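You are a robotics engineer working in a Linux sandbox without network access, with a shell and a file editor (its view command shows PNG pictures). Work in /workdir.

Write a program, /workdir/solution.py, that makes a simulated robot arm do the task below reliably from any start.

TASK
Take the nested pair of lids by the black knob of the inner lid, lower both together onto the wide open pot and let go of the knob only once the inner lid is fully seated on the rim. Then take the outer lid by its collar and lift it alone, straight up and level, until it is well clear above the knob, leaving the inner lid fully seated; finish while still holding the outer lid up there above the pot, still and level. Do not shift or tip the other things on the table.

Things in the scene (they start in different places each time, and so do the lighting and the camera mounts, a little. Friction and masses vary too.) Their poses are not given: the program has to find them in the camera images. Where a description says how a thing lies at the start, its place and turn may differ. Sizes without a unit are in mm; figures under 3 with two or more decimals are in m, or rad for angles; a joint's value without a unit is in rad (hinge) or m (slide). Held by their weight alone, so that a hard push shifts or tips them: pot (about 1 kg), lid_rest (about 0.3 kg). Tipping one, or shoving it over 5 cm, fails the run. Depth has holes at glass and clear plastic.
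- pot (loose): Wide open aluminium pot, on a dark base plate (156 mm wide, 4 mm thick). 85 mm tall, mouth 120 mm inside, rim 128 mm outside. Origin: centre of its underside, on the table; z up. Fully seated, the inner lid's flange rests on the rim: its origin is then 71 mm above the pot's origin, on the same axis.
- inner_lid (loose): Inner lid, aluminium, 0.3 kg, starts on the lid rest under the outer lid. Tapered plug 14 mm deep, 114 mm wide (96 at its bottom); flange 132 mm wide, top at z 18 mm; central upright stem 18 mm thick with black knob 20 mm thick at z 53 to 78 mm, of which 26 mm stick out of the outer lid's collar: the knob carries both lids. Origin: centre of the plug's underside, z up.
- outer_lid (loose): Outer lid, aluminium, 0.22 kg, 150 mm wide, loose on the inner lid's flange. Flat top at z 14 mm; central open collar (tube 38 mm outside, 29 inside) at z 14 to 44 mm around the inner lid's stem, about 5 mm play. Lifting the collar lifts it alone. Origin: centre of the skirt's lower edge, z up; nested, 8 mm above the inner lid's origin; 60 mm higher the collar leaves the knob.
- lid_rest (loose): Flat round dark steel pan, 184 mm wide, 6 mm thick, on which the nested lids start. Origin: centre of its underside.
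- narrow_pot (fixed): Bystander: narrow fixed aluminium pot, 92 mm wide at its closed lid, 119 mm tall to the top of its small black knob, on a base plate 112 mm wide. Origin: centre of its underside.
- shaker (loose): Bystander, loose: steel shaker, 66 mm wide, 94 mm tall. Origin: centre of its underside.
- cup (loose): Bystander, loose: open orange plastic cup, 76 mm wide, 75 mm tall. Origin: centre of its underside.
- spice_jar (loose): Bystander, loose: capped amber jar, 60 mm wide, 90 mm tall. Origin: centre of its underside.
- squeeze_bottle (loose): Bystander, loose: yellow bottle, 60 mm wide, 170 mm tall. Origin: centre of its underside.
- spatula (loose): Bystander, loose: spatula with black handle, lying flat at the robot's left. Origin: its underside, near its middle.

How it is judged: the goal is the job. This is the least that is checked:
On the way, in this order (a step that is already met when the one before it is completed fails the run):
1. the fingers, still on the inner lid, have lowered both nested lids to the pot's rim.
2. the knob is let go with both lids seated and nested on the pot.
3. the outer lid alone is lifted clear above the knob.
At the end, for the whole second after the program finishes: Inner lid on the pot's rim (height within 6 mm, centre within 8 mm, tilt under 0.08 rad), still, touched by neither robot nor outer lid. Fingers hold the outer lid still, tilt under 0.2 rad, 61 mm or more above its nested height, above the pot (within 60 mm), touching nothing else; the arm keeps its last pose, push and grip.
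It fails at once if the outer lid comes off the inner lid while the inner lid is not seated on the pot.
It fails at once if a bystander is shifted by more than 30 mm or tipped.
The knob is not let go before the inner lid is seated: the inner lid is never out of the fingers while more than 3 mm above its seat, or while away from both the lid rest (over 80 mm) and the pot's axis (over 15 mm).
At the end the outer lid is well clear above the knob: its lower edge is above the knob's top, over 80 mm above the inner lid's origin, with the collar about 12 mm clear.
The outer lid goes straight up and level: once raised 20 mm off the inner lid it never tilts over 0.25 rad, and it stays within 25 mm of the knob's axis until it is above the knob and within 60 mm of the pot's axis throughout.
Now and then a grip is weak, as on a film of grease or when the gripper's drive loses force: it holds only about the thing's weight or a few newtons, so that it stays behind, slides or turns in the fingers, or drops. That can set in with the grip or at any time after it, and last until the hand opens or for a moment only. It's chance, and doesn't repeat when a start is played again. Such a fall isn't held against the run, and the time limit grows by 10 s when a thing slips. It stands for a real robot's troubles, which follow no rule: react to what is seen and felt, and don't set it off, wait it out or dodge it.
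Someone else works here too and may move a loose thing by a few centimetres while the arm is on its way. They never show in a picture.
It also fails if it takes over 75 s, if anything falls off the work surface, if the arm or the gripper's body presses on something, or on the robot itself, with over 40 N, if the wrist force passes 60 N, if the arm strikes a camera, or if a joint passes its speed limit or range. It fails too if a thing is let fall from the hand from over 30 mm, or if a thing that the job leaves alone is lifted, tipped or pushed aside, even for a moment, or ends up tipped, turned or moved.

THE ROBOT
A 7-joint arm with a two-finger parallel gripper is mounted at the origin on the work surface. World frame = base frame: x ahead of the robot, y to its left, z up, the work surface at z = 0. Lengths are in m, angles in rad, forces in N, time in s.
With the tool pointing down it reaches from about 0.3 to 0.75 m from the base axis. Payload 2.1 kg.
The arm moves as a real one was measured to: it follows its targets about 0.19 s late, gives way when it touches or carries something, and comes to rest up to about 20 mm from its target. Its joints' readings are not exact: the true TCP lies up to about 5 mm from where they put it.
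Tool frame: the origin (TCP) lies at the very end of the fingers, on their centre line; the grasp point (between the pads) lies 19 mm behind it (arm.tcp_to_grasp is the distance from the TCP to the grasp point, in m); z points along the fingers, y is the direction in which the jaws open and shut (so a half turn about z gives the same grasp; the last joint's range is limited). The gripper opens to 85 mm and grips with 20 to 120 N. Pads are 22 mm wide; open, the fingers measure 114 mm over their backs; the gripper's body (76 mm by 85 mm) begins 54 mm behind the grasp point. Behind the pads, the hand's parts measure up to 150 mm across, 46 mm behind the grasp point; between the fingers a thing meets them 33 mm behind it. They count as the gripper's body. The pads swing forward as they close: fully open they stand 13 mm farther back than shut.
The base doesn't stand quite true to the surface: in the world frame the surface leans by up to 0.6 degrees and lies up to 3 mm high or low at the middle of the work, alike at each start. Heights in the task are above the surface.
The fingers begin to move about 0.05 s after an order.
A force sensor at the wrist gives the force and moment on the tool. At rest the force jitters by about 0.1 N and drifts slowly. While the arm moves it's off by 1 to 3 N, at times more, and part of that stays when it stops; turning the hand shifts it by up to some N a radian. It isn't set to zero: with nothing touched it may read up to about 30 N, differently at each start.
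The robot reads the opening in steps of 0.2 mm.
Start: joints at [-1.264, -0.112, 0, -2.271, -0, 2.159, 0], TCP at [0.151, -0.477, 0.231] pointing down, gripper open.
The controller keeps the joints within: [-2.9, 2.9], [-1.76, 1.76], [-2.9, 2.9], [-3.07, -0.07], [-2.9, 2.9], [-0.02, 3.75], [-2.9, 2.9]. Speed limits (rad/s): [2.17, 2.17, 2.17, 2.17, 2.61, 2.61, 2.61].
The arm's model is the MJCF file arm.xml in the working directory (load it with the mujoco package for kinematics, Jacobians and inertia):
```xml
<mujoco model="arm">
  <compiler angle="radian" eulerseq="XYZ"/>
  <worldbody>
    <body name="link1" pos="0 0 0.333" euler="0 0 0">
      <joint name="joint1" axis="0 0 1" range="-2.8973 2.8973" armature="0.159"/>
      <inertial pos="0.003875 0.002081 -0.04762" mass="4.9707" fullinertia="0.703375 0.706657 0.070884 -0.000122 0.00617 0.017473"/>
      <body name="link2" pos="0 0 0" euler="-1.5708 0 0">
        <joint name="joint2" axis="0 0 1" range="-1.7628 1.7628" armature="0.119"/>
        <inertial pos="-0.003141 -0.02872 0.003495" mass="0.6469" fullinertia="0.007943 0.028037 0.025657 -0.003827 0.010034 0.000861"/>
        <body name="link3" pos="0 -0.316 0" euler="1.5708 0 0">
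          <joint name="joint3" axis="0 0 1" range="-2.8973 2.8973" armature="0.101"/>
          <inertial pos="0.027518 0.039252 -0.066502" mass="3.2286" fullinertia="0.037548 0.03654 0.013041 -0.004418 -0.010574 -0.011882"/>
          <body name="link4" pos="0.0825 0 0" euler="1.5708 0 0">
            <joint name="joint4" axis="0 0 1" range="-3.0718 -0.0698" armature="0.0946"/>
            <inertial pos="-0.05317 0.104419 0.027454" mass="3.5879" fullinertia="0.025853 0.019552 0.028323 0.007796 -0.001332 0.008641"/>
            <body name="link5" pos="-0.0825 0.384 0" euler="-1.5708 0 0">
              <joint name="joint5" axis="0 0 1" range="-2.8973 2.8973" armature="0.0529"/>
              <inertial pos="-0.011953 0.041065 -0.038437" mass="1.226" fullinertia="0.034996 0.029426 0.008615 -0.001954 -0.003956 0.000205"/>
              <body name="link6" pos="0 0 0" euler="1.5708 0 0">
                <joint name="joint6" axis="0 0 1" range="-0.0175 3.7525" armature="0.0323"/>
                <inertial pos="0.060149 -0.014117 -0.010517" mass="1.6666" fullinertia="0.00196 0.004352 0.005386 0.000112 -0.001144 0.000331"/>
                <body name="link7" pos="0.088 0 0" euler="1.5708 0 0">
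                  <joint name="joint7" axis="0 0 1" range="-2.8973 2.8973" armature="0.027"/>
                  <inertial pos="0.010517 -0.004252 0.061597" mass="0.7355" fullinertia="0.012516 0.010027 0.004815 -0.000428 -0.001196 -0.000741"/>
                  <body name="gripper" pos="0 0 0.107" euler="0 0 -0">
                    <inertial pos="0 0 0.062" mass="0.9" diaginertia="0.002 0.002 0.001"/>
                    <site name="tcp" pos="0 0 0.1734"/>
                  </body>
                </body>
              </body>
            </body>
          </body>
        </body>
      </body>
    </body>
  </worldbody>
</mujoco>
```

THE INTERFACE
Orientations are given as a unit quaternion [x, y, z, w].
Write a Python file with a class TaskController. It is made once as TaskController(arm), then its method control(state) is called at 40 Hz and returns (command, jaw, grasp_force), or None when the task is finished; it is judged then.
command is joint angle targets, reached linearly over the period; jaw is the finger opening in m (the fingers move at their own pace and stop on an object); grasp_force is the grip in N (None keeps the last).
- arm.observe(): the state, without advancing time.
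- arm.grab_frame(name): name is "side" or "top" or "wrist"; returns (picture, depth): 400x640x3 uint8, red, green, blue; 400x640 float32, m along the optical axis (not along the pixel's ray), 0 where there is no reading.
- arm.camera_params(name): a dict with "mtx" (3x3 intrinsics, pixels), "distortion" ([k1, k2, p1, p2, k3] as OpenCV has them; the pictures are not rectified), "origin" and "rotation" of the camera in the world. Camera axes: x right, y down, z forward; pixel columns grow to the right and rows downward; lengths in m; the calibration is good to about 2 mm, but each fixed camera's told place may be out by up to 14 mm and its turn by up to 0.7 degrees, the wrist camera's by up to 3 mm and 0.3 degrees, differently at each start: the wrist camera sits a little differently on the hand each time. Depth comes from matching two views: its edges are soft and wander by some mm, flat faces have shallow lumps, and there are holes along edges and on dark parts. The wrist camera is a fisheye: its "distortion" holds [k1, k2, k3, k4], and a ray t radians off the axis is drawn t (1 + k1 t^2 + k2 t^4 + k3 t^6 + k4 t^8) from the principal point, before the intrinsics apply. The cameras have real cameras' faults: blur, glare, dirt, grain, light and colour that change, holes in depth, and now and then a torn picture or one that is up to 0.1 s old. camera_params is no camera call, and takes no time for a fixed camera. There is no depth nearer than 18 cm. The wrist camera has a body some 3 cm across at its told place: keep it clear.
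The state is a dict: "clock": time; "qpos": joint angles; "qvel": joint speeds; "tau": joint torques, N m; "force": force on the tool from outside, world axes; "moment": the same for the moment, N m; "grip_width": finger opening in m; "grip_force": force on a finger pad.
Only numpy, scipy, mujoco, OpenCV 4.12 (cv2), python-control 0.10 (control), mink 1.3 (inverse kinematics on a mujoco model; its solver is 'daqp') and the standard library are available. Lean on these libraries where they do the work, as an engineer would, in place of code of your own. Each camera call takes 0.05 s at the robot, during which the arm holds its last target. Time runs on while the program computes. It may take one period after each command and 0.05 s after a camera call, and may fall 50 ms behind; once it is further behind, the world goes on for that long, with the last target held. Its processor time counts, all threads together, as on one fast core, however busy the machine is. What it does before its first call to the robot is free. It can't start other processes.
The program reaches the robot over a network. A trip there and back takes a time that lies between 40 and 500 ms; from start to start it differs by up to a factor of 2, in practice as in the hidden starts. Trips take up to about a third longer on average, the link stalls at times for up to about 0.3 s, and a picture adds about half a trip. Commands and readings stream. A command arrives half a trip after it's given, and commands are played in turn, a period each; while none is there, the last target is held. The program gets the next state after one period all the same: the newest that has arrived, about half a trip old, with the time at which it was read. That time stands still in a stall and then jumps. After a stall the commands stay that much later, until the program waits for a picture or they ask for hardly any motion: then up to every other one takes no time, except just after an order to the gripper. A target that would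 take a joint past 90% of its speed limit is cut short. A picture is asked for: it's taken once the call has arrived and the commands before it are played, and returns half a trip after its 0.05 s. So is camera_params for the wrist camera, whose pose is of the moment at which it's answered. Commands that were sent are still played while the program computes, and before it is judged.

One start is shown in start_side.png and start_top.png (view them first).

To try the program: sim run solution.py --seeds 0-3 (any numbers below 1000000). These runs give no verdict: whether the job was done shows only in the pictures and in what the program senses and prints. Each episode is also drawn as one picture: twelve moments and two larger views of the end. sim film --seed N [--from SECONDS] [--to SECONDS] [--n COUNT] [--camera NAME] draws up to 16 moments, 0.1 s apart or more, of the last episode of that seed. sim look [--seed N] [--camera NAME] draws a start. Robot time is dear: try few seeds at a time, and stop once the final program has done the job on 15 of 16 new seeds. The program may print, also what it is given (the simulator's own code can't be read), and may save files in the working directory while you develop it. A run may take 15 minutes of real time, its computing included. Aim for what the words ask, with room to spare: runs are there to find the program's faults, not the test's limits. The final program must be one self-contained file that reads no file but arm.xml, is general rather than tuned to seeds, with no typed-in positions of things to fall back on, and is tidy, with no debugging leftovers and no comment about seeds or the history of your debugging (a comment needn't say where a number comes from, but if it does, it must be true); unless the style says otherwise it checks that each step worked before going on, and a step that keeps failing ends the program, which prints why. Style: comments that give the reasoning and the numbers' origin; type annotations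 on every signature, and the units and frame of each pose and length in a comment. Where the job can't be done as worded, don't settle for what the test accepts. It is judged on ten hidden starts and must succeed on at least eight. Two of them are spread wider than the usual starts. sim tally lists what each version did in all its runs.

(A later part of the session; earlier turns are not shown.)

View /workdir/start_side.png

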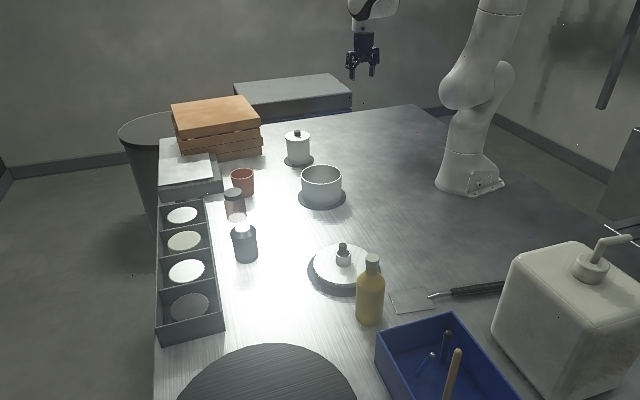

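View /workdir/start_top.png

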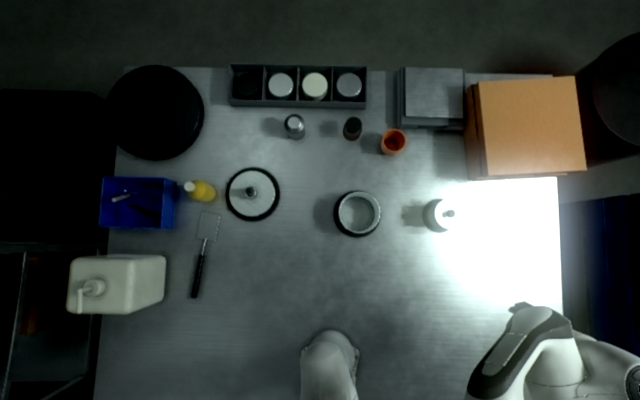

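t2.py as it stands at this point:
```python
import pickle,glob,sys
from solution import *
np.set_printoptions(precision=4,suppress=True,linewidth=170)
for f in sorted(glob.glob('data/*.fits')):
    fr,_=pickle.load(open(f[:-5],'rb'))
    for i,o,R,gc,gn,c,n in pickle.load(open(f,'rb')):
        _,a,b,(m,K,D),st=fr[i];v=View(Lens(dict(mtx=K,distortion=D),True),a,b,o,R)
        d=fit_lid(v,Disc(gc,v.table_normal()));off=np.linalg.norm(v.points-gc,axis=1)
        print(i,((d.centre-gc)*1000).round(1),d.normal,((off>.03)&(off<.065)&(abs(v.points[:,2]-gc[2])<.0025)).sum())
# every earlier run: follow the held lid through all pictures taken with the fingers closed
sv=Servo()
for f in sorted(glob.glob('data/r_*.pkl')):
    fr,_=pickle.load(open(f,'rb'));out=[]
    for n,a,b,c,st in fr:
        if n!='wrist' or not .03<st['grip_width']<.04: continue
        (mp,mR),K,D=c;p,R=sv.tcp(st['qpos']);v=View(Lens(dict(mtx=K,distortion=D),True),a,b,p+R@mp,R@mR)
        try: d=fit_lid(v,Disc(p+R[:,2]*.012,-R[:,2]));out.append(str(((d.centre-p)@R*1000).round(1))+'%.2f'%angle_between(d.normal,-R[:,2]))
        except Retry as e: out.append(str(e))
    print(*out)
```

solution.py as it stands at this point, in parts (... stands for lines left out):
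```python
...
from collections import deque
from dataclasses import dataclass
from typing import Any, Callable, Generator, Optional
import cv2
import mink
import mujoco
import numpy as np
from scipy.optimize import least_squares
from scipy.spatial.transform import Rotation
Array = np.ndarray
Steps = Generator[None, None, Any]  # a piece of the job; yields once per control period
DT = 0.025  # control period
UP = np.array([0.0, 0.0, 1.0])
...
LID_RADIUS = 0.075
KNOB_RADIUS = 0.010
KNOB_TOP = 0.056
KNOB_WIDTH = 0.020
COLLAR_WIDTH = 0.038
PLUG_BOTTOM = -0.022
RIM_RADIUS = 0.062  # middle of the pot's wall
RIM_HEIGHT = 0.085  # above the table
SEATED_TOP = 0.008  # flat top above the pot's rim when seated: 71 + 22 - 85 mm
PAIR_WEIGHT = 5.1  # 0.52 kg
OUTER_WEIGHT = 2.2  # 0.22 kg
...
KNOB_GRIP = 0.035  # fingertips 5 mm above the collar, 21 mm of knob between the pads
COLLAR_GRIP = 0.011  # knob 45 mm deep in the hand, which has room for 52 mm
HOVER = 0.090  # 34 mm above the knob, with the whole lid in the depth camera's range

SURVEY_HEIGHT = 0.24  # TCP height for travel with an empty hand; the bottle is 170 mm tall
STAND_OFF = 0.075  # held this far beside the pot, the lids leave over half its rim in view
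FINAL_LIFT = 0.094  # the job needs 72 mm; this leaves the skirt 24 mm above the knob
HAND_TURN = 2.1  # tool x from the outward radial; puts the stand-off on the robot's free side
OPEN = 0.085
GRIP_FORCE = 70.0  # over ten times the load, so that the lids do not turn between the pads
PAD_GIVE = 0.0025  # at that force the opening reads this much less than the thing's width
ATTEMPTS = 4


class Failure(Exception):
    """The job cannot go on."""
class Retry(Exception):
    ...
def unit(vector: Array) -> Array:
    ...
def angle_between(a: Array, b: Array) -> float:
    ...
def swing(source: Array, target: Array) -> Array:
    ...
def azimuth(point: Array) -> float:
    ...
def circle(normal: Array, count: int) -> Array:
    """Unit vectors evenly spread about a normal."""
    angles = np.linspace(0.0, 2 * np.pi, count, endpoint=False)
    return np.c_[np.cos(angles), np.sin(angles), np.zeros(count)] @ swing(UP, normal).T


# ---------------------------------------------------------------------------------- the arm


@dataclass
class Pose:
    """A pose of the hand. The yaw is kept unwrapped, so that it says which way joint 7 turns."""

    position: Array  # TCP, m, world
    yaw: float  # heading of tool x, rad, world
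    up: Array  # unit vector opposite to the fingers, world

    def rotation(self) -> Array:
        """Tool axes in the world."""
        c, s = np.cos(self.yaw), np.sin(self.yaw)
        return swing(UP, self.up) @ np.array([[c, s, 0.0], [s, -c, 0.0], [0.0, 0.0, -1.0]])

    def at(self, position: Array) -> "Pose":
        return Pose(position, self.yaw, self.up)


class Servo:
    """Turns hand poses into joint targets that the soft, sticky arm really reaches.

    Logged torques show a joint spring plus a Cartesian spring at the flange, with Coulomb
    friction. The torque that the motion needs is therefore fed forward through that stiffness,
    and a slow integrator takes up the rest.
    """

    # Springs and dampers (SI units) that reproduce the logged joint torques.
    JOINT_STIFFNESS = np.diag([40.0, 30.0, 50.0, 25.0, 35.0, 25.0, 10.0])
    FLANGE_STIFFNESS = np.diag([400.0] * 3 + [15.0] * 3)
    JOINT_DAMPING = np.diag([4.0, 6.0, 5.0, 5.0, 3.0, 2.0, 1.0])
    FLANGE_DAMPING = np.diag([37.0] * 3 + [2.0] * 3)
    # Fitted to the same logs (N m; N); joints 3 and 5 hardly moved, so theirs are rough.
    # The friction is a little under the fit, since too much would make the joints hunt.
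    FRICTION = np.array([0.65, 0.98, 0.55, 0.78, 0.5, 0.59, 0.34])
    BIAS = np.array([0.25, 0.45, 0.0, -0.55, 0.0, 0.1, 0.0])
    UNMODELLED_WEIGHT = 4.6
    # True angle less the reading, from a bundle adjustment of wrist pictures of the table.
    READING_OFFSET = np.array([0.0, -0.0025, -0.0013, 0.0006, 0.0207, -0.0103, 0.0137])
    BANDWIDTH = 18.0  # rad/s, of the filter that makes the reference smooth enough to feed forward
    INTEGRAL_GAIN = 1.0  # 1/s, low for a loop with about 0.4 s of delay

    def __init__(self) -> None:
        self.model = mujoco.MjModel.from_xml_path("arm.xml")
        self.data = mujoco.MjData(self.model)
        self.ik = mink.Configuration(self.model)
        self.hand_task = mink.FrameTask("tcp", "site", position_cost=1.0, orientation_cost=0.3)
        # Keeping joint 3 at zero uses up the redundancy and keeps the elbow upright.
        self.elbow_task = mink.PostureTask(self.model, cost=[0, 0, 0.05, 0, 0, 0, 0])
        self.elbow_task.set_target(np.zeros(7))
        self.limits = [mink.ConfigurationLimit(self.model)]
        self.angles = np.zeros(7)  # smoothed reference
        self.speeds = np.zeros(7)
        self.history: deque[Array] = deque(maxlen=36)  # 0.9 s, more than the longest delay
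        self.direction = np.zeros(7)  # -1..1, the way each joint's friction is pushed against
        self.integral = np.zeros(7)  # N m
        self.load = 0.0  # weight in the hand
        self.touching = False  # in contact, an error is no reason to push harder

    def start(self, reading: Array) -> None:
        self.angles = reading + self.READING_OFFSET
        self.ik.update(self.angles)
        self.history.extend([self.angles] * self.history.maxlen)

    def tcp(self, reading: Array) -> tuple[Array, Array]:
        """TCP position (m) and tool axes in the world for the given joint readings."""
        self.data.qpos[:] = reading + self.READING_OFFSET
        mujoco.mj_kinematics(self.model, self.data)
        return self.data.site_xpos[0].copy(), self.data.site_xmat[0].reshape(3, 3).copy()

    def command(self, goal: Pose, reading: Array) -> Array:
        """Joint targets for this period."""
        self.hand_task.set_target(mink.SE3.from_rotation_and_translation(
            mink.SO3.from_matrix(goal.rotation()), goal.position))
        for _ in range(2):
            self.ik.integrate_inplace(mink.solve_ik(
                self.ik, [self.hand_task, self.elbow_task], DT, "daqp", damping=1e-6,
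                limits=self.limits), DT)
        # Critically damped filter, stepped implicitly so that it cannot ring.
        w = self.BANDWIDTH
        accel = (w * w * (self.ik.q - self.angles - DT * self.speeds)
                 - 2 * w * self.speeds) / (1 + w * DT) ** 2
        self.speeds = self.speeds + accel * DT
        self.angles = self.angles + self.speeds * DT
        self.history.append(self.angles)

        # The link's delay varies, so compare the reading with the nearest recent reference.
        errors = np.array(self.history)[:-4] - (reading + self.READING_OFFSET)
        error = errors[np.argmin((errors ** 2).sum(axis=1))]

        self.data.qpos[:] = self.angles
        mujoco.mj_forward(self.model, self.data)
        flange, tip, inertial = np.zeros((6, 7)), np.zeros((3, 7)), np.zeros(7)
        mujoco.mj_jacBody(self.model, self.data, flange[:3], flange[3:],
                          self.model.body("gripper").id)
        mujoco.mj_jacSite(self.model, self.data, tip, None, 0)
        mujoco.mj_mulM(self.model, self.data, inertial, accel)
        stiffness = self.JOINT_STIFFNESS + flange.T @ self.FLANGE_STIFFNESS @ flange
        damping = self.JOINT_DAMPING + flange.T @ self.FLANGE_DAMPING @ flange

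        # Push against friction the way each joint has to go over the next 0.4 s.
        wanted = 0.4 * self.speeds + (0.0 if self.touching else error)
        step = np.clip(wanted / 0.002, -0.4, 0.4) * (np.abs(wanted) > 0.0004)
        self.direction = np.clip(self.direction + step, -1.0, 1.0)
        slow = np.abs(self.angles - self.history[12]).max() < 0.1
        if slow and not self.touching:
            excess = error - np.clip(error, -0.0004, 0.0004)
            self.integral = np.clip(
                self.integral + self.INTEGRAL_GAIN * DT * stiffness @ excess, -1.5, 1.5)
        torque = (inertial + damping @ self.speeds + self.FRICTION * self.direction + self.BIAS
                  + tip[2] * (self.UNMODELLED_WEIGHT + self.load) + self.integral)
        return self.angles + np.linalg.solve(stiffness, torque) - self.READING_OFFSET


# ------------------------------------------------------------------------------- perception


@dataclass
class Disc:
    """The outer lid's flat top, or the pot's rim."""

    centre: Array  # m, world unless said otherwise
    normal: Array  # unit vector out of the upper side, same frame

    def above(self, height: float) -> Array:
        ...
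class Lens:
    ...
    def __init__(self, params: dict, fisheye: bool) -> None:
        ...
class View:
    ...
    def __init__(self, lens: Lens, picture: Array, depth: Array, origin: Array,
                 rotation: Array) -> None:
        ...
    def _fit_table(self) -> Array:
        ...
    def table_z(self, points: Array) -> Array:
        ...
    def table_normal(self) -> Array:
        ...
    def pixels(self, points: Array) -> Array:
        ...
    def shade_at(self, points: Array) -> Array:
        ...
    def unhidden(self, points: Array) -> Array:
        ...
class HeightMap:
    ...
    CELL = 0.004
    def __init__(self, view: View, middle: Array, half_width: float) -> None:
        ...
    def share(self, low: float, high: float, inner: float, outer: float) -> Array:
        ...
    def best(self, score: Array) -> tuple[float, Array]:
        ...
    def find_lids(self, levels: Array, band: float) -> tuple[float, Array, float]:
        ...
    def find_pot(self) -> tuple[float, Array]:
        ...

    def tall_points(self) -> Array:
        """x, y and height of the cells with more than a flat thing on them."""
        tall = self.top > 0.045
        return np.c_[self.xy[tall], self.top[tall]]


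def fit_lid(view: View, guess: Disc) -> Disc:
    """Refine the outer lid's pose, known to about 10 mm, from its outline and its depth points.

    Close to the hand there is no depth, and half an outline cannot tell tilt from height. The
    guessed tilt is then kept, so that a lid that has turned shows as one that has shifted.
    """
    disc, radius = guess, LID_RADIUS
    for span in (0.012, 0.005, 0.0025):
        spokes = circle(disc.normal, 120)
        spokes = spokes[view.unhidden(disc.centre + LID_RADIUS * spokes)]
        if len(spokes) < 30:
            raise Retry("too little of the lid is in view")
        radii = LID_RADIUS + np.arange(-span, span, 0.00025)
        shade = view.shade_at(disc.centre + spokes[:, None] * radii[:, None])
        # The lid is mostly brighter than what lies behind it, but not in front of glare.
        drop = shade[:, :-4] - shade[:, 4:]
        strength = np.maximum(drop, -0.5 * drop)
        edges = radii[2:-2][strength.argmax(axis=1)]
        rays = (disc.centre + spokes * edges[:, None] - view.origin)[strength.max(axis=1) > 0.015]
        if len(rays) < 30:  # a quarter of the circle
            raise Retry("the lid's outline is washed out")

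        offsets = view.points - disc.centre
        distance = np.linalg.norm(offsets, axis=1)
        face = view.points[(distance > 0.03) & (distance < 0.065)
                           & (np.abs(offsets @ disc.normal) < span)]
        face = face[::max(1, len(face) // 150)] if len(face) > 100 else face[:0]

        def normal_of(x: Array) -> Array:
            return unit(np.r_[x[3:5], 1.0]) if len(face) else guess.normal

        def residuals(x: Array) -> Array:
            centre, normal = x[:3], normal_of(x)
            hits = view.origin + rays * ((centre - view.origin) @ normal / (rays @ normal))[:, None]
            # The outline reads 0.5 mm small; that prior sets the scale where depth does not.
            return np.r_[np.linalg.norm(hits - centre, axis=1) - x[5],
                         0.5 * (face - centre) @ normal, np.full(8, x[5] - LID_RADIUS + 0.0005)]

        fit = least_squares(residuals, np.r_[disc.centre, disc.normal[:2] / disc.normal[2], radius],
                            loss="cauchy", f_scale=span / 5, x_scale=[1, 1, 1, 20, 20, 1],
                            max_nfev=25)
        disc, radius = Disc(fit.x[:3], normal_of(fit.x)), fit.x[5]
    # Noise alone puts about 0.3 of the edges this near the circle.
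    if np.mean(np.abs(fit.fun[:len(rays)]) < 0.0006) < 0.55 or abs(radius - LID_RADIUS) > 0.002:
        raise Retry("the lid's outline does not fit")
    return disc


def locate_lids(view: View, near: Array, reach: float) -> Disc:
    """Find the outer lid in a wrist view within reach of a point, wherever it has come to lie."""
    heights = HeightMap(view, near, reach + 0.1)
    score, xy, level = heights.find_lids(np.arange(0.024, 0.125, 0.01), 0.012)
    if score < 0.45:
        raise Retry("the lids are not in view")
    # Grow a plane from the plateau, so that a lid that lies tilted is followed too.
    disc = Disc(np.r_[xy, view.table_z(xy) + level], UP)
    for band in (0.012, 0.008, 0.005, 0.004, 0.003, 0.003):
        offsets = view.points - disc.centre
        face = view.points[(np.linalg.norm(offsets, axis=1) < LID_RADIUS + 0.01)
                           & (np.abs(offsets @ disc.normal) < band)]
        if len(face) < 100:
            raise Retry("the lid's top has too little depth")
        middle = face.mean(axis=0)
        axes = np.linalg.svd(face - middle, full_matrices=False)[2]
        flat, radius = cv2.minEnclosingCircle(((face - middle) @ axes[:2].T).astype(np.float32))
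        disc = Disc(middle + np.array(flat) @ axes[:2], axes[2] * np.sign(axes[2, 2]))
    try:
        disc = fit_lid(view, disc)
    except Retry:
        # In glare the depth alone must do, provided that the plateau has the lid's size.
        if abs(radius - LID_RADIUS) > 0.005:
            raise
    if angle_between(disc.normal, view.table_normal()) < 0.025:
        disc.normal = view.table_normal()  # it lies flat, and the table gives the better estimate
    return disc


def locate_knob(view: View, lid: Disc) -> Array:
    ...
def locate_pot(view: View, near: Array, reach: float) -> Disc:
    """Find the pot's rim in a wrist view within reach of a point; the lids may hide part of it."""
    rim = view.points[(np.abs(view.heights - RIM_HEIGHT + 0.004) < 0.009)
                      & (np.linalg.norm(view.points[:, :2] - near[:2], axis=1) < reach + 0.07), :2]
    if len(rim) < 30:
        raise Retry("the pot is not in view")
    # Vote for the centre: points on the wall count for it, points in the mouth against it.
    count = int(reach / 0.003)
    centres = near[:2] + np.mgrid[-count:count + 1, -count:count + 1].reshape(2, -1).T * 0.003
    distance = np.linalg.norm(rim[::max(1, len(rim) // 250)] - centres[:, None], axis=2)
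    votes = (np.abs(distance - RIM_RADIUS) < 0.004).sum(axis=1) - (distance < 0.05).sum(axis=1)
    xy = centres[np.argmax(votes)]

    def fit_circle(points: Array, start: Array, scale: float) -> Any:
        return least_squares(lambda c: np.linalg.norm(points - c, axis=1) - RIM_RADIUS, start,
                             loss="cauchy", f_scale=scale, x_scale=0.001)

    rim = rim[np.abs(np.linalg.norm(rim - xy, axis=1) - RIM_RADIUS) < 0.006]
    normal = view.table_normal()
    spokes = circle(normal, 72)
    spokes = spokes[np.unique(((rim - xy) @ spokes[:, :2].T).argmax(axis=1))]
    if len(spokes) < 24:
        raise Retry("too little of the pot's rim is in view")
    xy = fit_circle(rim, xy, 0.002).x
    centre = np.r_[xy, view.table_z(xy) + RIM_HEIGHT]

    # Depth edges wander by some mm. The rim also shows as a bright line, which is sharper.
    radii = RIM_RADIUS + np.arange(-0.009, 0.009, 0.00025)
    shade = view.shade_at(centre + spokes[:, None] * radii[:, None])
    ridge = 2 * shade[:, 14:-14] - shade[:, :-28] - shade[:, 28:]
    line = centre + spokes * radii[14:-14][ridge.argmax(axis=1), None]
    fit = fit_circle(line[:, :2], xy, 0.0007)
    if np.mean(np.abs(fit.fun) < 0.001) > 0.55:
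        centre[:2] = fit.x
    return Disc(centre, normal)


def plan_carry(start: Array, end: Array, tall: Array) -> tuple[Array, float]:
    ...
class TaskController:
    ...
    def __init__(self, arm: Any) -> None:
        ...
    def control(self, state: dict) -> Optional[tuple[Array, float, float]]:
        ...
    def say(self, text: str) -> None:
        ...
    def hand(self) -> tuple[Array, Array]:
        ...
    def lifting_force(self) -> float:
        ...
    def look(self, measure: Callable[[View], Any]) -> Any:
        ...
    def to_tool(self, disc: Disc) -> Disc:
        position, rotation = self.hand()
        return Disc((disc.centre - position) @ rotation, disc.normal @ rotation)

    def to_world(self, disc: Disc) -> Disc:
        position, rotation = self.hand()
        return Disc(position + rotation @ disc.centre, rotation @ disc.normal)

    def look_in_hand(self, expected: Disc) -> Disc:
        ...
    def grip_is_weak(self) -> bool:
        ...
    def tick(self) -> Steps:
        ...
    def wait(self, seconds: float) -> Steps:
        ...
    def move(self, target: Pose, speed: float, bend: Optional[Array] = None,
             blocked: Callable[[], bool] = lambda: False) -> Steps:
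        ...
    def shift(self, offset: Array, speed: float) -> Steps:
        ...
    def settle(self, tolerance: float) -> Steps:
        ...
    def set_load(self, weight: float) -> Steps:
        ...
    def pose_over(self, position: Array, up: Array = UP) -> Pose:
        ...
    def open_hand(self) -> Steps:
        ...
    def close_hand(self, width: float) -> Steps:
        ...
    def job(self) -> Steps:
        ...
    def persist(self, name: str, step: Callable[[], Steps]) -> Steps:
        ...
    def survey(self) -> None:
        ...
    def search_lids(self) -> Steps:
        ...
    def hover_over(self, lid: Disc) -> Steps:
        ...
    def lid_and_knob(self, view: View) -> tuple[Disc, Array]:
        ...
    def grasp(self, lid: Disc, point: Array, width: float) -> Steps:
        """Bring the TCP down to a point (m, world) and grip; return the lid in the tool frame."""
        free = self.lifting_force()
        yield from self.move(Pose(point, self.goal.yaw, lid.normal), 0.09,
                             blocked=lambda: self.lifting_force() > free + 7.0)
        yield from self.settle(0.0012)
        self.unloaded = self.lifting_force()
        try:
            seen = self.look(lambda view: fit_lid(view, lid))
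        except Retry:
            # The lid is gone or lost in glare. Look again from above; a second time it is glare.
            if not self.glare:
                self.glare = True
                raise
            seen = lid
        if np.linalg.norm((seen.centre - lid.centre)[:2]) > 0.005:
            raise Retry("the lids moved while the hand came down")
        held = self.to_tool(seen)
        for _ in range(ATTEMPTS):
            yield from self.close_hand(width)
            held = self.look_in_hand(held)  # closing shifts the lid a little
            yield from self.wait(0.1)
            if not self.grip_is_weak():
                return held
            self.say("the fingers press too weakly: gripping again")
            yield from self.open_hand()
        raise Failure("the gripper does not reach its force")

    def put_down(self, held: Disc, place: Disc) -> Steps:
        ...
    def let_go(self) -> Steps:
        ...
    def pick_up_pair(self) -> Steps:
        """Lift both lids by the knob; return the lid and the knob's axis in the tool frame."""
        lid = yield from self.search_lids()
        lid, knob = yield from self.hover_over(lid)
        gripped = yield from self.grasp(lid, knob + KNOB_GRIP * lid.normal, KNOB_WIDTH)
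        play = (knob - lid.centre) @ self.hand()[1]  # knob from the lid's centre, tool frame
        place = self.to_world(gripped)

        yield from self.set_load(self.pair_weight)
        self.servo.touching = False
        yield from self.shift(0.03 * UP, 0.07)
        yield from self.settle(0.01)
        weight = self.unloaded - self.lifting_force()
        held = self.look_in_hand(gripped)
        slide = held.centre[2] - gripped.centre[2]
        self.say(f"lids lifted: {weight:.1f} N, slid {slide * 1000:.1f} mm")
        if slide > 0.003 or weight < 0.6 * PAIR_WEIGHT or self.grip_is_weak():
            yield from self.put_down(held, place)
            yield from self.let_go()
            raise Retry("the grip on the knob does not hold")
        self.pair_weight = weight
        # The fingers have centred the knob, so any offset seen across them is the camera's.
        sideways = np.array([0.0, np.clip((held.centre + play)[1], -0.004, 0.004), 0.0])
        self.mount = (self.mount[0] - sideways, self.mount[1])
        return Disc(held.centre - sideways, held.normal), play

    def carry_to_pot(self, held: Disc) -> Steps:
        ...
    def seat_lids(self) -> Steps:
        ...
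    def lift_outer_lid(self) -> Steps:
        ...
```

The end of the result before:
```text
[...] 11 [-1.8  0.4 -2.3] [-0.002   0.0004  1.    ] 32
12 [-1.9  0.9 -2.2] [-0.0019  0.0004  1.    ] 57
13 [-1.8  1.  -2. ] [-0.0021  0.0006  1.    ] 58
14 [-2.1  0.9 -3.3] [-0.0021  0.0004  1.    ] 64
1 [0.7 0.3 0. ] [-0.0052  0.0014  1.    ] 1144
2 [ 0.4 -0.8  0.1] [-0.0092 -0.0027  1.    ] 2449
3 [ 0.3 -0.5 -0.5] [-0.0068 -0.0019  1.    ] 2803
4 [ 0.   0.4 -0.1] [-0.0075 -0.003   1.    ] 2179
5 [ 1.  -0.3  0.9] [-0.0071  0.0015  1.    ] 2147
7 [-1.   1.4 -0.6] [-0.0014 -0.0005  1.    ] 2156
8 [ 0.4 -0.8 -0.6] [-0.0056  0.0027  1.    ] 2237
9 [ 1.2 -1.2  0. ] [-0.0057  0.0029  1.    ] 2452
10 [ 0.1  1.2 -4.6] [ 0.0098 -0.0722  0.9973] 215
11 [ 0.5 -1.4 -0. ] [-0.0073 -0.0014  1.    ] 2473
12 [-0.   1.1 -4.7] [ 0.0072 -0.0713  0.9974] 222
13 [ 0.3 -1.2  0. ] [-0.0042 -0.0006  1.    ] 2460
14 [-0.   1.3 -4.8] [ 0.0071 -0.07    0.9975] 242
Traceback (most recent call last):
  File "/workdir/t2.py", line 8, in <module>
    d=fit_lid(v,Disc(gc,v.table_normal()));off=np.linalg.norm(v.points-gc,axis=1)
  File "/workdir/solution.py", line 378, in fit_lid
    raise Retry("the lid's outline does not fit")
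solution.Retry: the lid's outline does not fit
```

```bash
cd /workdir; cat > ed5.py <<'E'
s=open('solution.py').read()
def rep(a,b):
    global s
    assert s.count(a)==1,(s.count(a),a)
    s=s.replace(a,b)
i=s.index("def fit_lid");j=s.index("def locate_lids")
s=s[:i]+'''def fit_lid(view: View, guess: Disc, resting: bool = False) -> Disc:
    """Refine the outer lid's pose, known to about 10 mm, from its outline and its depth points.

    Close to the hand there is no depth, and half an outline fixes neither tilt nor scale. The
    guessed tilt is then kept, so that a lid that has turned shows as one that has shifted. The
    scale comes from the guessed height if the lid is resting, else from the guessed radius.
    """
    disc = guess
    in_range = (guess.centre - view.origin) @ view.rotation[:, 2] > MIN_DEPTH
    for span in (0.012, 0.005, 0.0025):
        spokes = circle(disc.normal, 120)
        spokes = spokes[view.unhidden(disc.centre + disc.radius * spokes)]
        if len(spokes) < 30:
            raise Retry("too little of the lid is in view")
        radii = disc.radius + np.arange(-span, span, 0.00025)
        shade = view.shade_at(disc.centre + spokes[:, None] * radii[:, None])
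        # The lid is mostly brighter than what lies behind it, but not in front of glare.
        drop = shade[:, :-4] - shade[:, 4:]
        strength = np.maximum(drop, -0.5 * drop)
        edges = radii[2:-2][strength.argmax(axis=1)]
        rays = (disc.centre + spokes * edges[:, None] - view.origin)[strength.max(axis=1) > 0.015]
        if len(rays) < 30:  # a quarter of the circle
            raise Retry("the lid's outline is washed out")

        offsets = view.points - disc.centre
        distance = np.linalg.norm(offsets, axis=1)
        face = view.points[(distance > 0.03) & (distance < 0.065)
                           & (np.abs(offsets @ disc.normal) < span)]
        has_depth = in_range and len(face) > 100
        face = face[::max(1, len(face) // 150)]

        def as_disc(x: Array) -> Disc:
            return Disc(x[:3], unit(np.r_[x[3:5], 1.0]) if has_depth else guess.normal, x[5])

        def residuals(x: Array) -> Array:
            lid = as_disc(x)
            ranges = (lid.centre - view.origin) @ lid.normal / (rays @ lid.normal)
            outline = np.linalg.norm(view.origin + rays * ranges[:, None] - lid.centre, axis=1)
            if has_depth:
                scale = 0.5 * (face - lid.centre) @ lid.normal
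            elif resting:
                scale = np.full(30, (guess.centre - lid.centre) @ lid.normal)
            else:
                scale = np.full(30, guess.radius - lid.radius)
            return np.r_[outline - lid.radius, scale]

        start = np.r_[disc.centre, disc.normal[:2] / disc.normal[2], disc.radius]
        fit = least_squares(residuals, start, loss="cauchy", f_scale=span / 5,
                            x_scale=[1, 1, 1, 20, 20, 1], max_nfev=25)
        disc = as_disc(fit.x)
    # Noise alone puts about 0.35 of the edges this near the circle.
    on_circle = np.mean(np.abs(fit.fun[:len(rays)]) < 0.0007)
    if on_circle < 0.55 or abs(disc.radius - LID_RADIUS) > 0.0035:
        raise Retry("the lid's outline does not fit")
    return disc


'''+s[j:]
rep('''    normal: Array  # unit vector out of the upper side, same frame
''','''    normal: Array  # unit vector out of the upper side, same frame
    radius: float = LID_RADIUS  # as it appears, m: the light moves the lid's outline by up to 2 mm
''')
rep("    return Disc(centre, normal)\n","    return Disc(centre, normal, RIM_RADIUS)\n")
rep("disc.normal @ rotation)","disc.normal @ rotation, disc.radius)")
rep("rotation @ disc.normal)","rotation @ disc.normal, disc.radius)")
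rep("Disc(held.centre - sideways, held.normal), play","Disc(held.centre - sideways, held.normal, held.radius), play")
rep("fit_lid(view, lid))","fit_lid(view, lid, resting=True))")
rep("OPEN = 0.085\n","MIN_DEPTH = 0.18  # the cameras give no depth nearer than this\nOPEN = 0.085\n")
open('solution.py','w').write(s)
E
python ed5.py; cat > t2.py <<'E'
import pickle,glob,sys
from solution import *
np.set_printoptions(precision=4,suppress=True,linewidth=170)
sv=Servo()
# replay every recorded run: each picture is fitted from the previous estimate, as the program would
for f in sorted(glob.glob('data/r_*.pkl')):
    fr,_=pickle.load(open(f,'rb'));out=[];lid=None;held=None
    for n,a,b,c,st in fr:
        if n!='wrist': continue
        (mp,mR),K,D=c;p,R=sv.tcp(st['qpos']);v=View(Lens(dict(mtx=K,distortion=D),True),a,b,p+R@mp,R@mR)
        try:
          if st['grip_width']>.08:
            if lid is None or np.linalg.norm(p-lid.centre)>.06: lid=locate_lids(v,p,.1);out.append('|H%.1f'%(lid.radius*1e3));held=None
            else: d=fit_lid(v,lid,True);out.append('P%s%.1f'%(((d.centre-lid.centre)@R*1e3).round(1),d.radius*1e3));held=Disc((d.centre-p)@R,d.normal@R,d.radius)
          elif held is not None:
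            d=fit_lid(v,Disc(p+R@held.centre,R@held.normal,held.radius));h=Disc((d.centre-p)@R,d.normal@R,d.radius);out.append('%.1f'%(np.linalg.norm(h.centre-held.centre)*1e3));held=h
        except Retry as e: out.append('!'+str(e)[-8:])
    print(f[-9:-4],*out)
E
python t2.py
```

```text
_8202 |H75.0 |H74.5 P[-0.5 -0.3 -0.2]74.2 0.3 0.6 1.3 0.5 |H73.9 P[-0.3 -0.  -0. ]73.7 0.7 0.1 |H74.1 |H74.0 P[-0.4  0.1 -0. ]73.8 0.4 |H74.0 |H74.0 P[-0.4  0.2 -0. ]73.7 0.0 0.1 0.3 0.1
_8203 |H74.4 |H74.3 P[-0.1  0.1  0.3]74.4 3.1 0.5 3.9 0.9 |H73.8 P[ 0.6 -0.   0. ]74.2 0.4 0.2 0.1 0.0
11446 |H74.7 |H74.3 P[-0.2  0.1 -0.8]74.1 0.2 0.2 0.9 0.1 0.8 0.7 0.2 0.3 |H73.9 P[-0.   0.5 -0. ]74.1 0.7 0.1 0.2 0.0
11447 |H75.0 |H74.9 P[-0.3 -0.  -0.4]74.8 0.3 0.5 1.1 0.1 0.8 |H74.4 P[-0.8 -0.1 -0. ]73.8 0.4 1.0 0.1 0.0
11448 |H74.6 |H74.6 P[0.2 0.2 0. ]74.7 0.2 0.4 1.3 0.1 0.2 |H74.4 P[ 0.1  0.2 -0. ]74.7 0.4 0.1 0.3 0.0
11450 |H74.4 |H74.0 P[-0.   0.2  0.3]73.8 0.1 1.0 1.4 0.1 0.6 |H73.0 P[-0.2 -0.  -0. ]72.7 0.6 0.2 0.6 0.1
17320 |H74.0 |H73.8 P[-0.7 -0.   0. ]73.4 0.4 0.3 |H73.7 |H73.7 P[-0.4 -0.   0.1]73.5 0.8 0.2 0.5 0.2 0.2 |H73.9 P[-0.5 -0.4 -0. ]73.5 0.2 0.2 0.2 0.1
19035 |H74.7 |H74.6 P[0.2 0.1 0.1]74.7 0.3 0.6 ! not fit ! not fit ! not fit ! not fit |H74.6 |H74.2 P[-0.1 -0.2  0.3]74.4 0.5 0.2 0.9 0.2 0.8 |H74.4 P[-0.   0.2 -0. ]74.2 0.4 0.7 0.4 0.0
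20902 |H74.4 |H74.1 P[-0.2  0.2  0.2]73.8 0.0 0.8 1.5 0.2 1.0 |H73.0 P[-0.3  0.3 -0. ]72.7 0.8 0.3 |H73.4 |H73.2 P[-0.4  0.  -0. ]72.7 0.3 0.1 0.6 0.2
23100 |H74.5 |H74.4 P[-0.4  0.4 -0.2]74.2 0.8 0.6 1.4 0.1 0.5 |H74.0 P[-0.5  0.3 -0. ]73.7 0.2 1.6 |H73.9 |H74.0 P[-0.2  0.6 -0. ]73.9 0.8 0.2 1.6 0.1
24880 |H74.5 |H74.3 P[-0.4  0.2 -0.1]74.1 0.6 0.6 7.1 0.1 0.4 |H74.0 P[-0.5  0.4 -0. ]73.8 1.2 0.4 ! not fit ! not fit ! not fit ! not fit ! not fit ! not fit ! not fit ! not fit ! not fit
_7125 |H74.0 |H74.0 P[-0.2  0.2  0.5]73.6 0.4 0.5 1.0 0.2 0.5 |H73.2 P[-0.5  0.5 -0. ]72.5 0.1 0.2 0.1 0.0
_8529 |H74.0 |H73.8 P[-0.7 -0.1  0.3]73.4 0.3 1.0 1.6 0.1 0.8 |H72.4 P[-0.5  0.1 -0. ]71.9 |H72.5 P[-0.6 -0.  -0. ]71.8 |H72.6 P[-0.8  0.  -0. ]71.7 |H72.5 P[-0.7 -0.  -0. ]71.7
```

```bash
cd /workdir; sed -i 's/abs(disc.radius - LID_RADIUS) > 0.0035/abs(disc.radius - LID_RADIUS) > 0.0055/; s/outline by up to 2 mm/outline by up to 3 mm/' solution.py; awk 'length>100' solution.py; sed -n '/^class TaskController/,$p' solution.py; sim run solution.py --seeds 102,106 || true
```

```text
class TaskController:
    """Runs the job as a generator that is advanced once per control period."""

    def __init__(self, arm: Any) -> None:
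        self.arm = arm
        self.servo = Servo()
        self.states: deque[dict] = deque(maxlen=8)
        self.goal = Pose(np.zeros(3), 0.0, UP)
        self.command = np.zeros(7)
        self.frozen = False  # repeat the last joint targets
        self.jaw = OPEN
        self.held_width: Optional[float] = None  # finger opening while a lid is held
        self.lens: Optional[Lens] = None  # of the wrist camera
        self.mount = (np.zeros(3), np.eye(3))  # wrist camera's place (m) and axes, tool frame
        self.turn = 0.0  # hand's yaw less the azimuth of the place where it works
        self.lids_at = np.zeros(3)  # best knowledge so far, m, world
        self.pot_at = np.zeros(3)
        self.tall = np.zeros((0, 3))  # x, y, height of the bystanders' cells
        self.glare = False  # the lid's outline has failed to show from close by
        self.pair_weight = PAIR_WEIGHT
        self.unloaded = 0.0  # lifting force with an empty hand, just before the last grip
        self.seat = Disc(np.zeros(3), UP)  # flat top of the seated lids, on the knob's axis; world
        self.steps = self.job()

    def control(self, state: dict) -> Optional[tuple[Array, float, float]]:
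        self.states.append(state)
        try:
            next(self.steps)
        except StopIteration:
            return None
        except Failure as reason:
            self.say(f"giving up: {reason}")
            return None
        if not self.frozen:
            self.command = self.servo.command(self.goal, state["qpos"])
        return self.command, self.jaw, GRIP_FORCE

    def say(self, text: str) -> None:
        print(f"{self.states[-1]['clock']:5.1f} s  {text}")

    # ---- sensing

    def hand(self) -> tuple[Array, Array]:
        """Measured TCP position (m) and tool axes in the world."""
        return self.servo.tcp(self.states[-1]["qpos"])

    def lifting_force(self) -> float:
        """Upward force on the hand, with the sensor's offset: only differences mean anything."""
        return float(np.mean([state["force"][2] for state in list(self.states)[-4:]]))

    def look(self, measure: Callable[[View], Any]) -> Any:
        """Measure something in a wrist picture, taking another if that one is spoilt."""
        for tries_left in (2, 1, 0):
            picture, depth = self.arm.grab_frame("wrist")
            position, rotation = self.servo.tcp(self.arm.observe()["qpos"])
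            try:
                return measure(View(self.lens, picture, depth, position + rotation @ self.mount[0],
                                    rotation @ self.mount[1]))
            except Retry:
                if not tries_left:
                    raise

    def to_tool(self, disc: Disc) -> Disc:
        position, rotation = self.hand()
        return Disc((disc.centre - position) @ rotation, disc.normal @ rotation, disc.radius)

    def to_world(self, disc: Disc) -> Disc:
        position, rotation = self.hand()
        return Disc(position + rotation @ disc.centre, rotation @ disc.normal, disc.radius)

    def look_in_hand(self, expected: Disc) -> Disc:
        """Pose of the held lid in the tool frame, given the last known one."""
        try:
            return self.to_tool(self.look(lambda view: fit_lid(view, self.to_world(expected))))
        except Retry as reason:
            self.say(f"{reason}; going by the finger opening and the weight")
            return expected

    def grip_is_weak(self) -> bool:
        return max(state["grip_force"] for state in list(self.states)[-4:]) < 0.4 * GRIP_FORCE

    # ---- moving

    def tick(self) -> Steps:
        """Let one period pass; fingers that close further have lost what they held."""
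        yield
        if self.held_width and self.states[-1]["grip_width"] < self.held_width - 0.005:
            self.held_width = None
            raise Retry("the lid slipped out of the fingers")

    def wait(self, seconds: float) -> Steps:
        for _ in range(round(seconds / DT)):
            yield from self.tick()

    def move(self, target: Pose, speed: float, bend: Optional[Array] = None,
             blocked: Callable[[], bool] = lambda: False) -> Steps:
        """Minimum-jerk move at the given peak speed (m/s), straight or bowed by bend (m, world)."""
        start = self.goal
        bend = np.zeros(3) if bend is None else bend
        travel = target.position - start.position
        length = float(np.hypot(np.linalg.norm(travel), 2 * np.linalg.norm(bend)))
        swivel = target.yaw - start.yaw - azimuth(target.position) + azimuth(start.position)
        # The profile peaks at 1.875 times its mean speed; joint 7 stays at 60% of its limit.
        # The square root keeps short moves under 1.2 m/s^2.
        seconds = max(1.875 * length / speed, 1.875 * abs(swivel) / 1.6, np.sqrt(4.8 * length),
                      3.0 * angle_between(start.up, target.up), 0.3)
        for t in np.linspace(0.0, 1.0, int(seconds / DT) + 1)[1:]:
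            u = t ** 3 * (10 - 15 * t + 6 * t * t)
            self.goal = Pose(start.position + u * travel + 4 * u * (1 - u) * bend,
                             start.yaw + u * (target.yaw - start.yaw),
                             unit(start.up + u * (target.up - start.up)))
            yield from self.tick()
            if blocked():
                self.goal = self.goal.at(self.hand()[0])
                raise Retry("the hand met something on its way")

    def shift(self, offset: Array, speed: float) -> Steps:
        yield from self.move(self.goal.at(self.goal.position + offset), speed)

    def settle(self, tolerance: float) -> Steps:
        """Wait, for 2.5 s at most, until the arm is still within tolerance (m) of its goal."""
        yield from self.wait(0.3)  # the last command takes about this long to show in the readings
        for _ in range(88):
            still = max(np.abs(state["qvel"]).max() for state in list(self.states)[-4:]) < 0.015
            if still and np.linalg.norm(self.hand()[0] - self.goal.position) < tolerance:
                return
            yield from self.tick()

    def set_load(self, weight: float) -> Steps:
        """Take up or put down a weight over 0.3 s, so that the soft arm neither sags nor jumps."""
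        for load in np.linspace(self.servo.load, weight, 12):
            self.servo.load = float(load)
            yield from self.tick()

    def pose_over(self, position: Array, up: Array = UP) -> Pose:
        return Pose(position, azimuth(position) + self.turn, up)

    def open_hand(self) -> Steps:
        """Open the fingers where the hand now is."""
        self.held_width, self.frozen, self.jaw, self.servo.load = None, False, OPEN, 0.0
        for _ in range(80):
            if self.states[-1]["grip_width"] > OPEN - 0.02:
                self.servo.touching = False
                return
            yield
        raise Failure("the fingers do not open")

    def close_hand(self, width: float) -> Steps:
        """Close on a thing of the given width (m) and check that it is what was caught."""
        # Closing by only 12 mm more keeps fingers that lose the collar from catching the knob.
        self.jaw, self.servo.touching = width - 0.012, True
        yield from self.wait(0.7)
        for _ in range(60):
            widths = [state["grip_width"] for state in self.states]
            fresh = self.states[-1]["clock"] - self.states[0]["clock"] > 0.1
            if fresh and max(widths) < OPEN - 0.01 and np.ptp(widths) < 0.0005:
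                break
            yield
        caught = self.states[-1]["grip_width"]
        if abs(caught + PAD_GIVE - width) > 0.004:
            raise Retry(f"the fingers closed to {caught * 1000:.0f} mm, not {width * 1000:.0f} mm")
        self.held_width = caught

    # ---- the steps

    def job(self) -> Steps:
        self.survey()
        yield from self.persist("seating the lids", self.seat_lids)
        yield from self.persist("lifting the outer lid", self.lift_outer_lid)
        self.say("done: the inner lid is seated and the outer lid is held above it")

    def persist(self, name: str, step: Callable[[], Steps]) -> Steps:
        """Run a step until it works, starting each try with an open hand."""
        for _ in range(ATTEMPTS):
            try:
                return (yield from step())
            except Retry as reason:
                self.say(f"{name}: {reason}")
                if self.held_width:  # there is no place where the lid may safely be let go
                    raise Failure(f"{name} went wrong with a lid still in the hand") from reason
                if self.jaw < OPEN:
                    yield from self.open_hand()
        raise Failure(f"{name} failed {ATTEMPTS} times")

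    def survey(self) -> None:
        """Learn the wrist camera's mount, and the rough layout from the top camera."""
        wrist = self.arm.camera_params("wrist")
        reading = self.arm.observe()["qpos"]
        # The told camera pose is worked out from the uncorrected joint readings.
        position, rotation = self.servo.tcp(reading - Servo.READING_OFFSET)
        self.mount = ((wrist["origin"] - position) @ rotation,
                      rotation.T @ Rotation.from_quat(wrist["rotation"]).as_matrix())
        self.lens = Lens(wrist, fisheye=True)
        self.servo.start(reading)
        position, rotation = self.servo.tcp(reading)
        self.goal = Pose(position, azimuth(rotation[:, 0]), -rotation[:, 2])

        for name in ("top", "top", "side", "top", "side"):
            params = self.arm.camera_params(name)
            try:
                view = View(Lens(params, fisheye=False), *self.arm.grab_frame(name),
                            params["origin"], Rotation.from_quat(params["rotation"]).as_matrix())
            except Retry:
                continue
            heights = HeightMap(view, np.array([0.4, 0.0]), 0.8)
            lid_score, lids, level = heights.find_lids(np.array([0.028]), 0.012)
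            pot_score, pot = heights.find_pot()
            if lid_score > 0.7 and pot_score > 0.4:
                break
        else:
            raise Failure("the fixed cameras do not show both the lids and the open pot")
        self.lids_at, self.pot_at = np.r_[lids, level], np.r_[pot, RIM_HEIGHT]
        tall = heights.tall_points()
        self.tall = tall[(np.linalg.norm(tall[:, :2] - lids, axis=1) > 0.04)
                         & (np.linalg.norm(tall[:, :2] - pot, axis=1) > 0.085)]
        # The camera leads on the way to the pot, which is then not hidden behind the lids.
        self.turn = HAND_TURN * (1.0 if azimuth(lids) > azimuth(pot) else -1.0)
        self.say(f"lids near {lids.round(3)}, pot near {pot.round(3)}")

    def search_lids(self) -> Steps:
        """Look from high above where the lids were last known to be; return the outer lid."""
        if self.goal.position[2] < SURVEY_HEIGHT - 0.03:
            yield from self.shift(0.04 * self.goal.up, 0.2)  # slide off the knob first
            yield from self.move(self.goal.at(np.r_[self.goal.position[:2], SURVEY_HEIGHT]), 0.3)
        target = self.pose_over(np.r_[self.lids_at[:2], SURVEY_HEIGHT])
        # A long straight path would cut close by the base, where joint 1 has to race: bow it out.
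        middle = np.r_[(self.goal.position + target.position)[:2] / 2, 0.0]
        radius = min(0.42, np.linalg.norm(target.position[:2]))
        yield from self.move(target, 0.5, max(0.0, radius - np.linalg.norm(middle)) * unit(middle))
        yield from self.settle(0.01)
        return self.look(lambda view: locate_lids(view, self.lids_at, 0.2))

    def hover_over(self, lid: Disc) -> Steps:
        """Hover on the lid's axis, following it if it is moved; return the lid and knob axis."""
        for _ in range(3):
            tilt = angle_between(lid.normal, UP)
            if tilt > 0.7:  # the hand would come near the table and the bystanders
                raise Failure(f"the lid lies tilted by {tilt:.2f} rad, too steep to take")
            self.lids_at = lid.centre
            yield from self.move(self.pose_over(lid.above(HOVER), lid.normal), 0.25)
            yield from self.settle(0.004)
            lid, knob = self.look(self.lid_and_knob)
            if np.linalg.norm(lid.centre - self.lids_at) < 0.01:
                return lid, knob
        raise Retry("the lids do not stay where they were seen")

    def lid_and_knob(self, view: View) -> tuple[Disc, Array]:
        """The outer lid and the point (m, world) where the knob's axis meets its top."""
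        lid = locate_lids(view, self.lids_at, 0.08)
        return lid, locate_knob(view, lid)

    def grasp(self, lid: Disc, point: Array, width: float) -> Steps:
        """Bring the TCP down to a point (m, world) and grip; return the lid in the tool frame."""
        free = self.lifting_force()
        yield from self.move(Pose(point, self.goal.yaw, lid.normal), 0.09,
                             blocked=lambda: self.lifting_force() > free + 7.0)
        yield from self.settle(0.0012)
        self.unloaded = self.lifting_force()
        try:
            seen = self.look(lambda view: fit_lid(view, lid, resting=True))
        except Retry:
            # The lid is gone or lost in glare. Look again from above; a second time it is glare.
            if not self.glare:
                self.glare = True
                raise
            seen = lid
        if np.linalg.norm((seen.centre - lid.centre)[:2]) > 0.005:
            raise Retry("the lids moved while the hand came down")
        held = self.to_tool(seen)
        for _ in range(ATTEMPTS):
            yield from self.close_hand(width)
            held = self.look_in_hand(held)  # closing shifts the lid a little
            yield from self.wait(0.1)
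            if not self.grip_is_weak():
                return held
            self.say("the fingers press too weakly: gripping again")
            yield from self.open_hand()
        raise Failure("the gripper does not reach its force")

    def put_down(self, held: Disc, place: Disc) -> Steps:
        """Lower the held lid (tool frame) to a place; return how much weight left the hand."""
        up = self.goal.up
        point = place.centre - self.goal.rotation() @ held.centre
        speed = max(0.035, 0.7 * np.linalg.norm(point - self.goal.position))  # 2.7 s at most
        loaded = self.lifting_force()
        try:
            # Being borne 6 mm or more too high means standing on an edge.
            yield from self.move(self.goal.at(point), speed, blocked=lambda: (
                self.lifting_force() > loaded + 4.5 and (self.hand()[0] - point) @ up > 0.006))
        except Retry:
            if not self.held_width:
                raise
            return 0.0
        # Aiming 6 mm too low presses with about 3 N, which outweighs the friction in the joints.
        self.servo.touching = True
        yield from self.shift(-0.006 * up, 0.025)
        yield from self.set_load(0.0)
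        yield from self.settle(0.02)
        return self.lifting_force() - loaded

    def let_go(self) -> Steps:
        """Stop pressing and open, so that the hand stays put when the fingers part."""
        yield from self.move(self.goal.at(self.hand()[0]), 0.02)
        yield from self.open_hand()

    def pick_up_pair(self) -> Steps:
        """Lift both lids by the knob; return the lid and the knob's axis in the tool frame."""
        lid = yield from self.search_lids()
        lid, knob = yield from self.hover_over(lid)
        gripped = yield from self.grasp(lid, knob + KNOB_GRIP * lid.normal, KNOB_WIDTH)
        play = (knob - lid.centre) @ self.hand()[1]  # knob from the lid's centre, tool frame
        place = self.to_world(gripped)

        yield from self.set_load(self.pair_weight)
        self.servo.touching = False
        yield from self.shift(0.03 * UP, 0.07)
        yield from self.settle(0.01)
        weight = self.unloaded - self.lifting_force()
        held = self.look_in_hand(gripped)
        slide = held.centre[2] - gripped.centre[2]
        self.say(f"lids lifted: {weight:.1f} N, slid {slide * 1000:.1f} mm")
        if slide > 0.003 or weight < 0.6 * PAIR_WEIGHT or self.grip_is_weak():
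            yield from self.put_down(held, place)
            yield from self.let_go()
            raise Retry("the grip on the knob does not hold")
        self.pair_weight = weight
        # The fingers have centred the knob, so any offset seen across them is the camera's.
        sideways = np.array([0.0, np.clip((held.centre + play)[1], -0.004, 0.004), 0.0])
        self.mount = (self.mount[0] - sideways, self.mount[1])
        return Disc(held.centre - sideways, held.normal, held.radius), play

    def carry_to_pot(self, held: Disc) -> Steps:
        """Bring the held lids (tool frame) beside the pot; return its rim as seen from there."""
        for reach in (0.08, 0.08, 0.12, 0.12):
            beside = self.pose_over(self.pot_at)
            end = self.pot_at + STAND_OFF * beside.rotation()[:, 0]
            bend, plug_height = plan_carry(self.goal.position, end, self.tall)
            end[2] = plug_height - PLUG_BOTTOM + held.centre[2]
            yield from self.move(self.goal.at(np.r_[self.goal.position[:2], end[2]]), 0.25)
            yield from self.move(beside.at(end), 0.35, bend)
            yield from self.settle(0.01)
            try:
                rim = self.look(lambda view: locate_pot(view, self.pot_at, reach))
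            except Retry as reason:
                self.say(f"beside the pot: {reason}")
                # A pot that was moved toward the lids is hidden under them: stand further off.
                self.pot_at = self.pot_at + 0.03 * beside.rotation()[:, 0]
                continue
            self.pot_at = rim.centre
            return rim
        raise Failure("the pot cannot be found")

    def seat_lids(self) -> Steps:
        """Take the lids to the pot and let go once they are felt and seen to be seated."""
        held, play = yield from self.pick_up_pair()
        try:
            for _ in range(ATTEMPTS):
                rim = yield from self.carry_to_pot(held)
                held = self.look_in_hand(held)
                # Level the lids, should they hang askew, with the inner lid on the pot's axis.
                lean = swing(self.goal.rotation() @ held.normal, rim.normal)
                level = Pose(self.goal.position, self.goal.yaw, lean @ self.goal.up)
                seat = Disc(rim.above(SEATED_TOP) - level.rotation() @ play, rim.normal)
                over = seat.centre - level.rotation() @ held.centre
                yield from self.move(level.at(np.r_[over[:2], self.goal.position[2]]), 0.2)
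                yield from self.move(level.at(over + 0.024 * rim.normal), 0.12)  # plug 10 mm up
                yield from self.settle(0.0015)
                borne = yield from self.put_down(held, seat)
                held = self.look_in_hand(held)
                lid = self.to_world(held)
                gap, tilt = lid.centre[2] - seat.centre[2], angle_between(lid.normal, rim.normal)
                self.say(f"lids down: pot bears {borne:.1f} N, gap {gap * 1000:.1f} mm, "
                         f"tilt {tilt:.3f} rad")
                if borne > 0.7 * self.pair_weight and abs(gap) < 0.0025 and tilt < 0.05:
                    break
                yield from self.set_load(self.pair_weight)
                self.servo.touching = False
            else:
                raise Failure("the lids do not seat on the pot")
        finally:
            self.lids_at = self.to_world(held).centre  # also where to search if they fell
        yield from self.let_go()
        self.seat = Disc(lid.centre + self.hand()[1] @ play, rim.normal)

    def lift_outer_lid(self) -> Steps:
        """Lift the outer lid along the knob's axis and check that it alone hangs there, still."""
        # From above the knob the lid may have fallen askew, so find it before coming close.
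        lid = self.seat
        if self.goal.position[2] > self.seat.centre[2] + KNOB_TOP:
            lid = yield from self.search_lids()
        lid, knob = yield from self.hover_over(lid)
        if (abs(lid.centre[2] - self.seat.centre[2]) > 0.004
                or angle_between(lid.normal, self.seat.normal) > 0.06):
            raise Retry("the lids do not lie flat and nested on the pot")
        self.seat = Disc(knob, lid.normal)
        gripped = yield from self.grasp(lid, lid.above(COLLAR_GRIP), COLLAR_WIDTH)

        # Centre the collar on the stem, so that it cannot catch under the slightly wider knob.
        yield from self.set_load(OUTER_WEIGHT)
        self.servo.touching = False
        yield from self.move(self.goal.at(knob - self.goal.rotation() @ gripped.centre), 0.02)
        for rise, speed in ((0.02, 0.035), (FINAL_LIFT - 0.02, 0.06)):
            yield from self.shift(rise * lid.normal, speed)
            yield from self.settle(0.002)
            weight = self.unloaded - self.lifting_force()
            held = self.look_in_hand(gripped)
            slide = np.linalg.norm(held.centre - gripped.centre)
            self.say(f"outer lid raised: {weight:.1f} N, slid {slide * 1000:.1f} mm")
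            alone = weight < 0.72 * self.pair_weight  # halfway between one lid and both
            if slide > 0.004 or not alone or self.grip_is_weak():
                break
        else:
            # Hold the joint targets as they will be held afterwards, and see that nothing creeps.
            self.frozen = True
            yield from self.wait(0.5)
            before, held = held, self.look_in_hand(held)
            yield from self.wait(0.1)
            if np.linalg.norm(held.centre - before.centre) < 0.0015 and not self.grip_is_weak():
                return
            self.frozen = False
        yield from self.put_down(held, self.seat)
        yield from self.let_go()
        raise Retry("the outer lid does not hang firmly and alone")
seed 102: ran (34.71 s, 0.33 s of it while the program computed)
  peaks (forces smoothed over 0.04 s; joint_speed as a share of its limit): {'wrist_N': 6.83, 'joint_speed': 0.57}; upsets: ['pot was moved 26 mm at 13.9 s']
  printed:
      0.0 s  lids near [ 0.51  -0.026], pot near [ 0.53  -0.322]
     11.6 s  lids lifted: 5.2 N, slid 0.1 mm
     19.6 s  lids down: pot bears 6.7 N, gap -0.8 mm, tilt 0.002 rad
     28.7 s  outer lid raised: 2.0 N, slid 0.2 mm
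     31.7 s  outer lid raised: 2.4 N, slid 0.1 mm
     33.2 s  done: the inner lid is seated and the outer lid is held above it
seed 106: ran (33.31 s, 0.33 s of it while the program computed)
  peaks (forces smoothed over 0.04 s; joint_speed as a share of its limit): {'wrist_N': 7.77, 'joint_speed': 0.56}
  printed:
      0.0 s  lids near [0.566 0.038], pot near [ 0.53 -0.19]
     11.0 s  lids lifted: 5.8 N, slid -0.6 mm
     18.0 s  lids down: pot bears 7.2 N, gap -1.5 mm, tilt 0.003 rad
     27.4 s  outer lid raised: 1.8 N, slid 0.7 mm
     30.5 s  outer lid raised: 1.7 N, slid 1.4 mm
     31.8 s  done: the inner lid is seated and the outer lid is held above it
seed 102 drawn, picture: /workdir/pics/film_30_102.png
seed 106 drawn, picture: /workdir/pics/film_30_106.png
2 run
```

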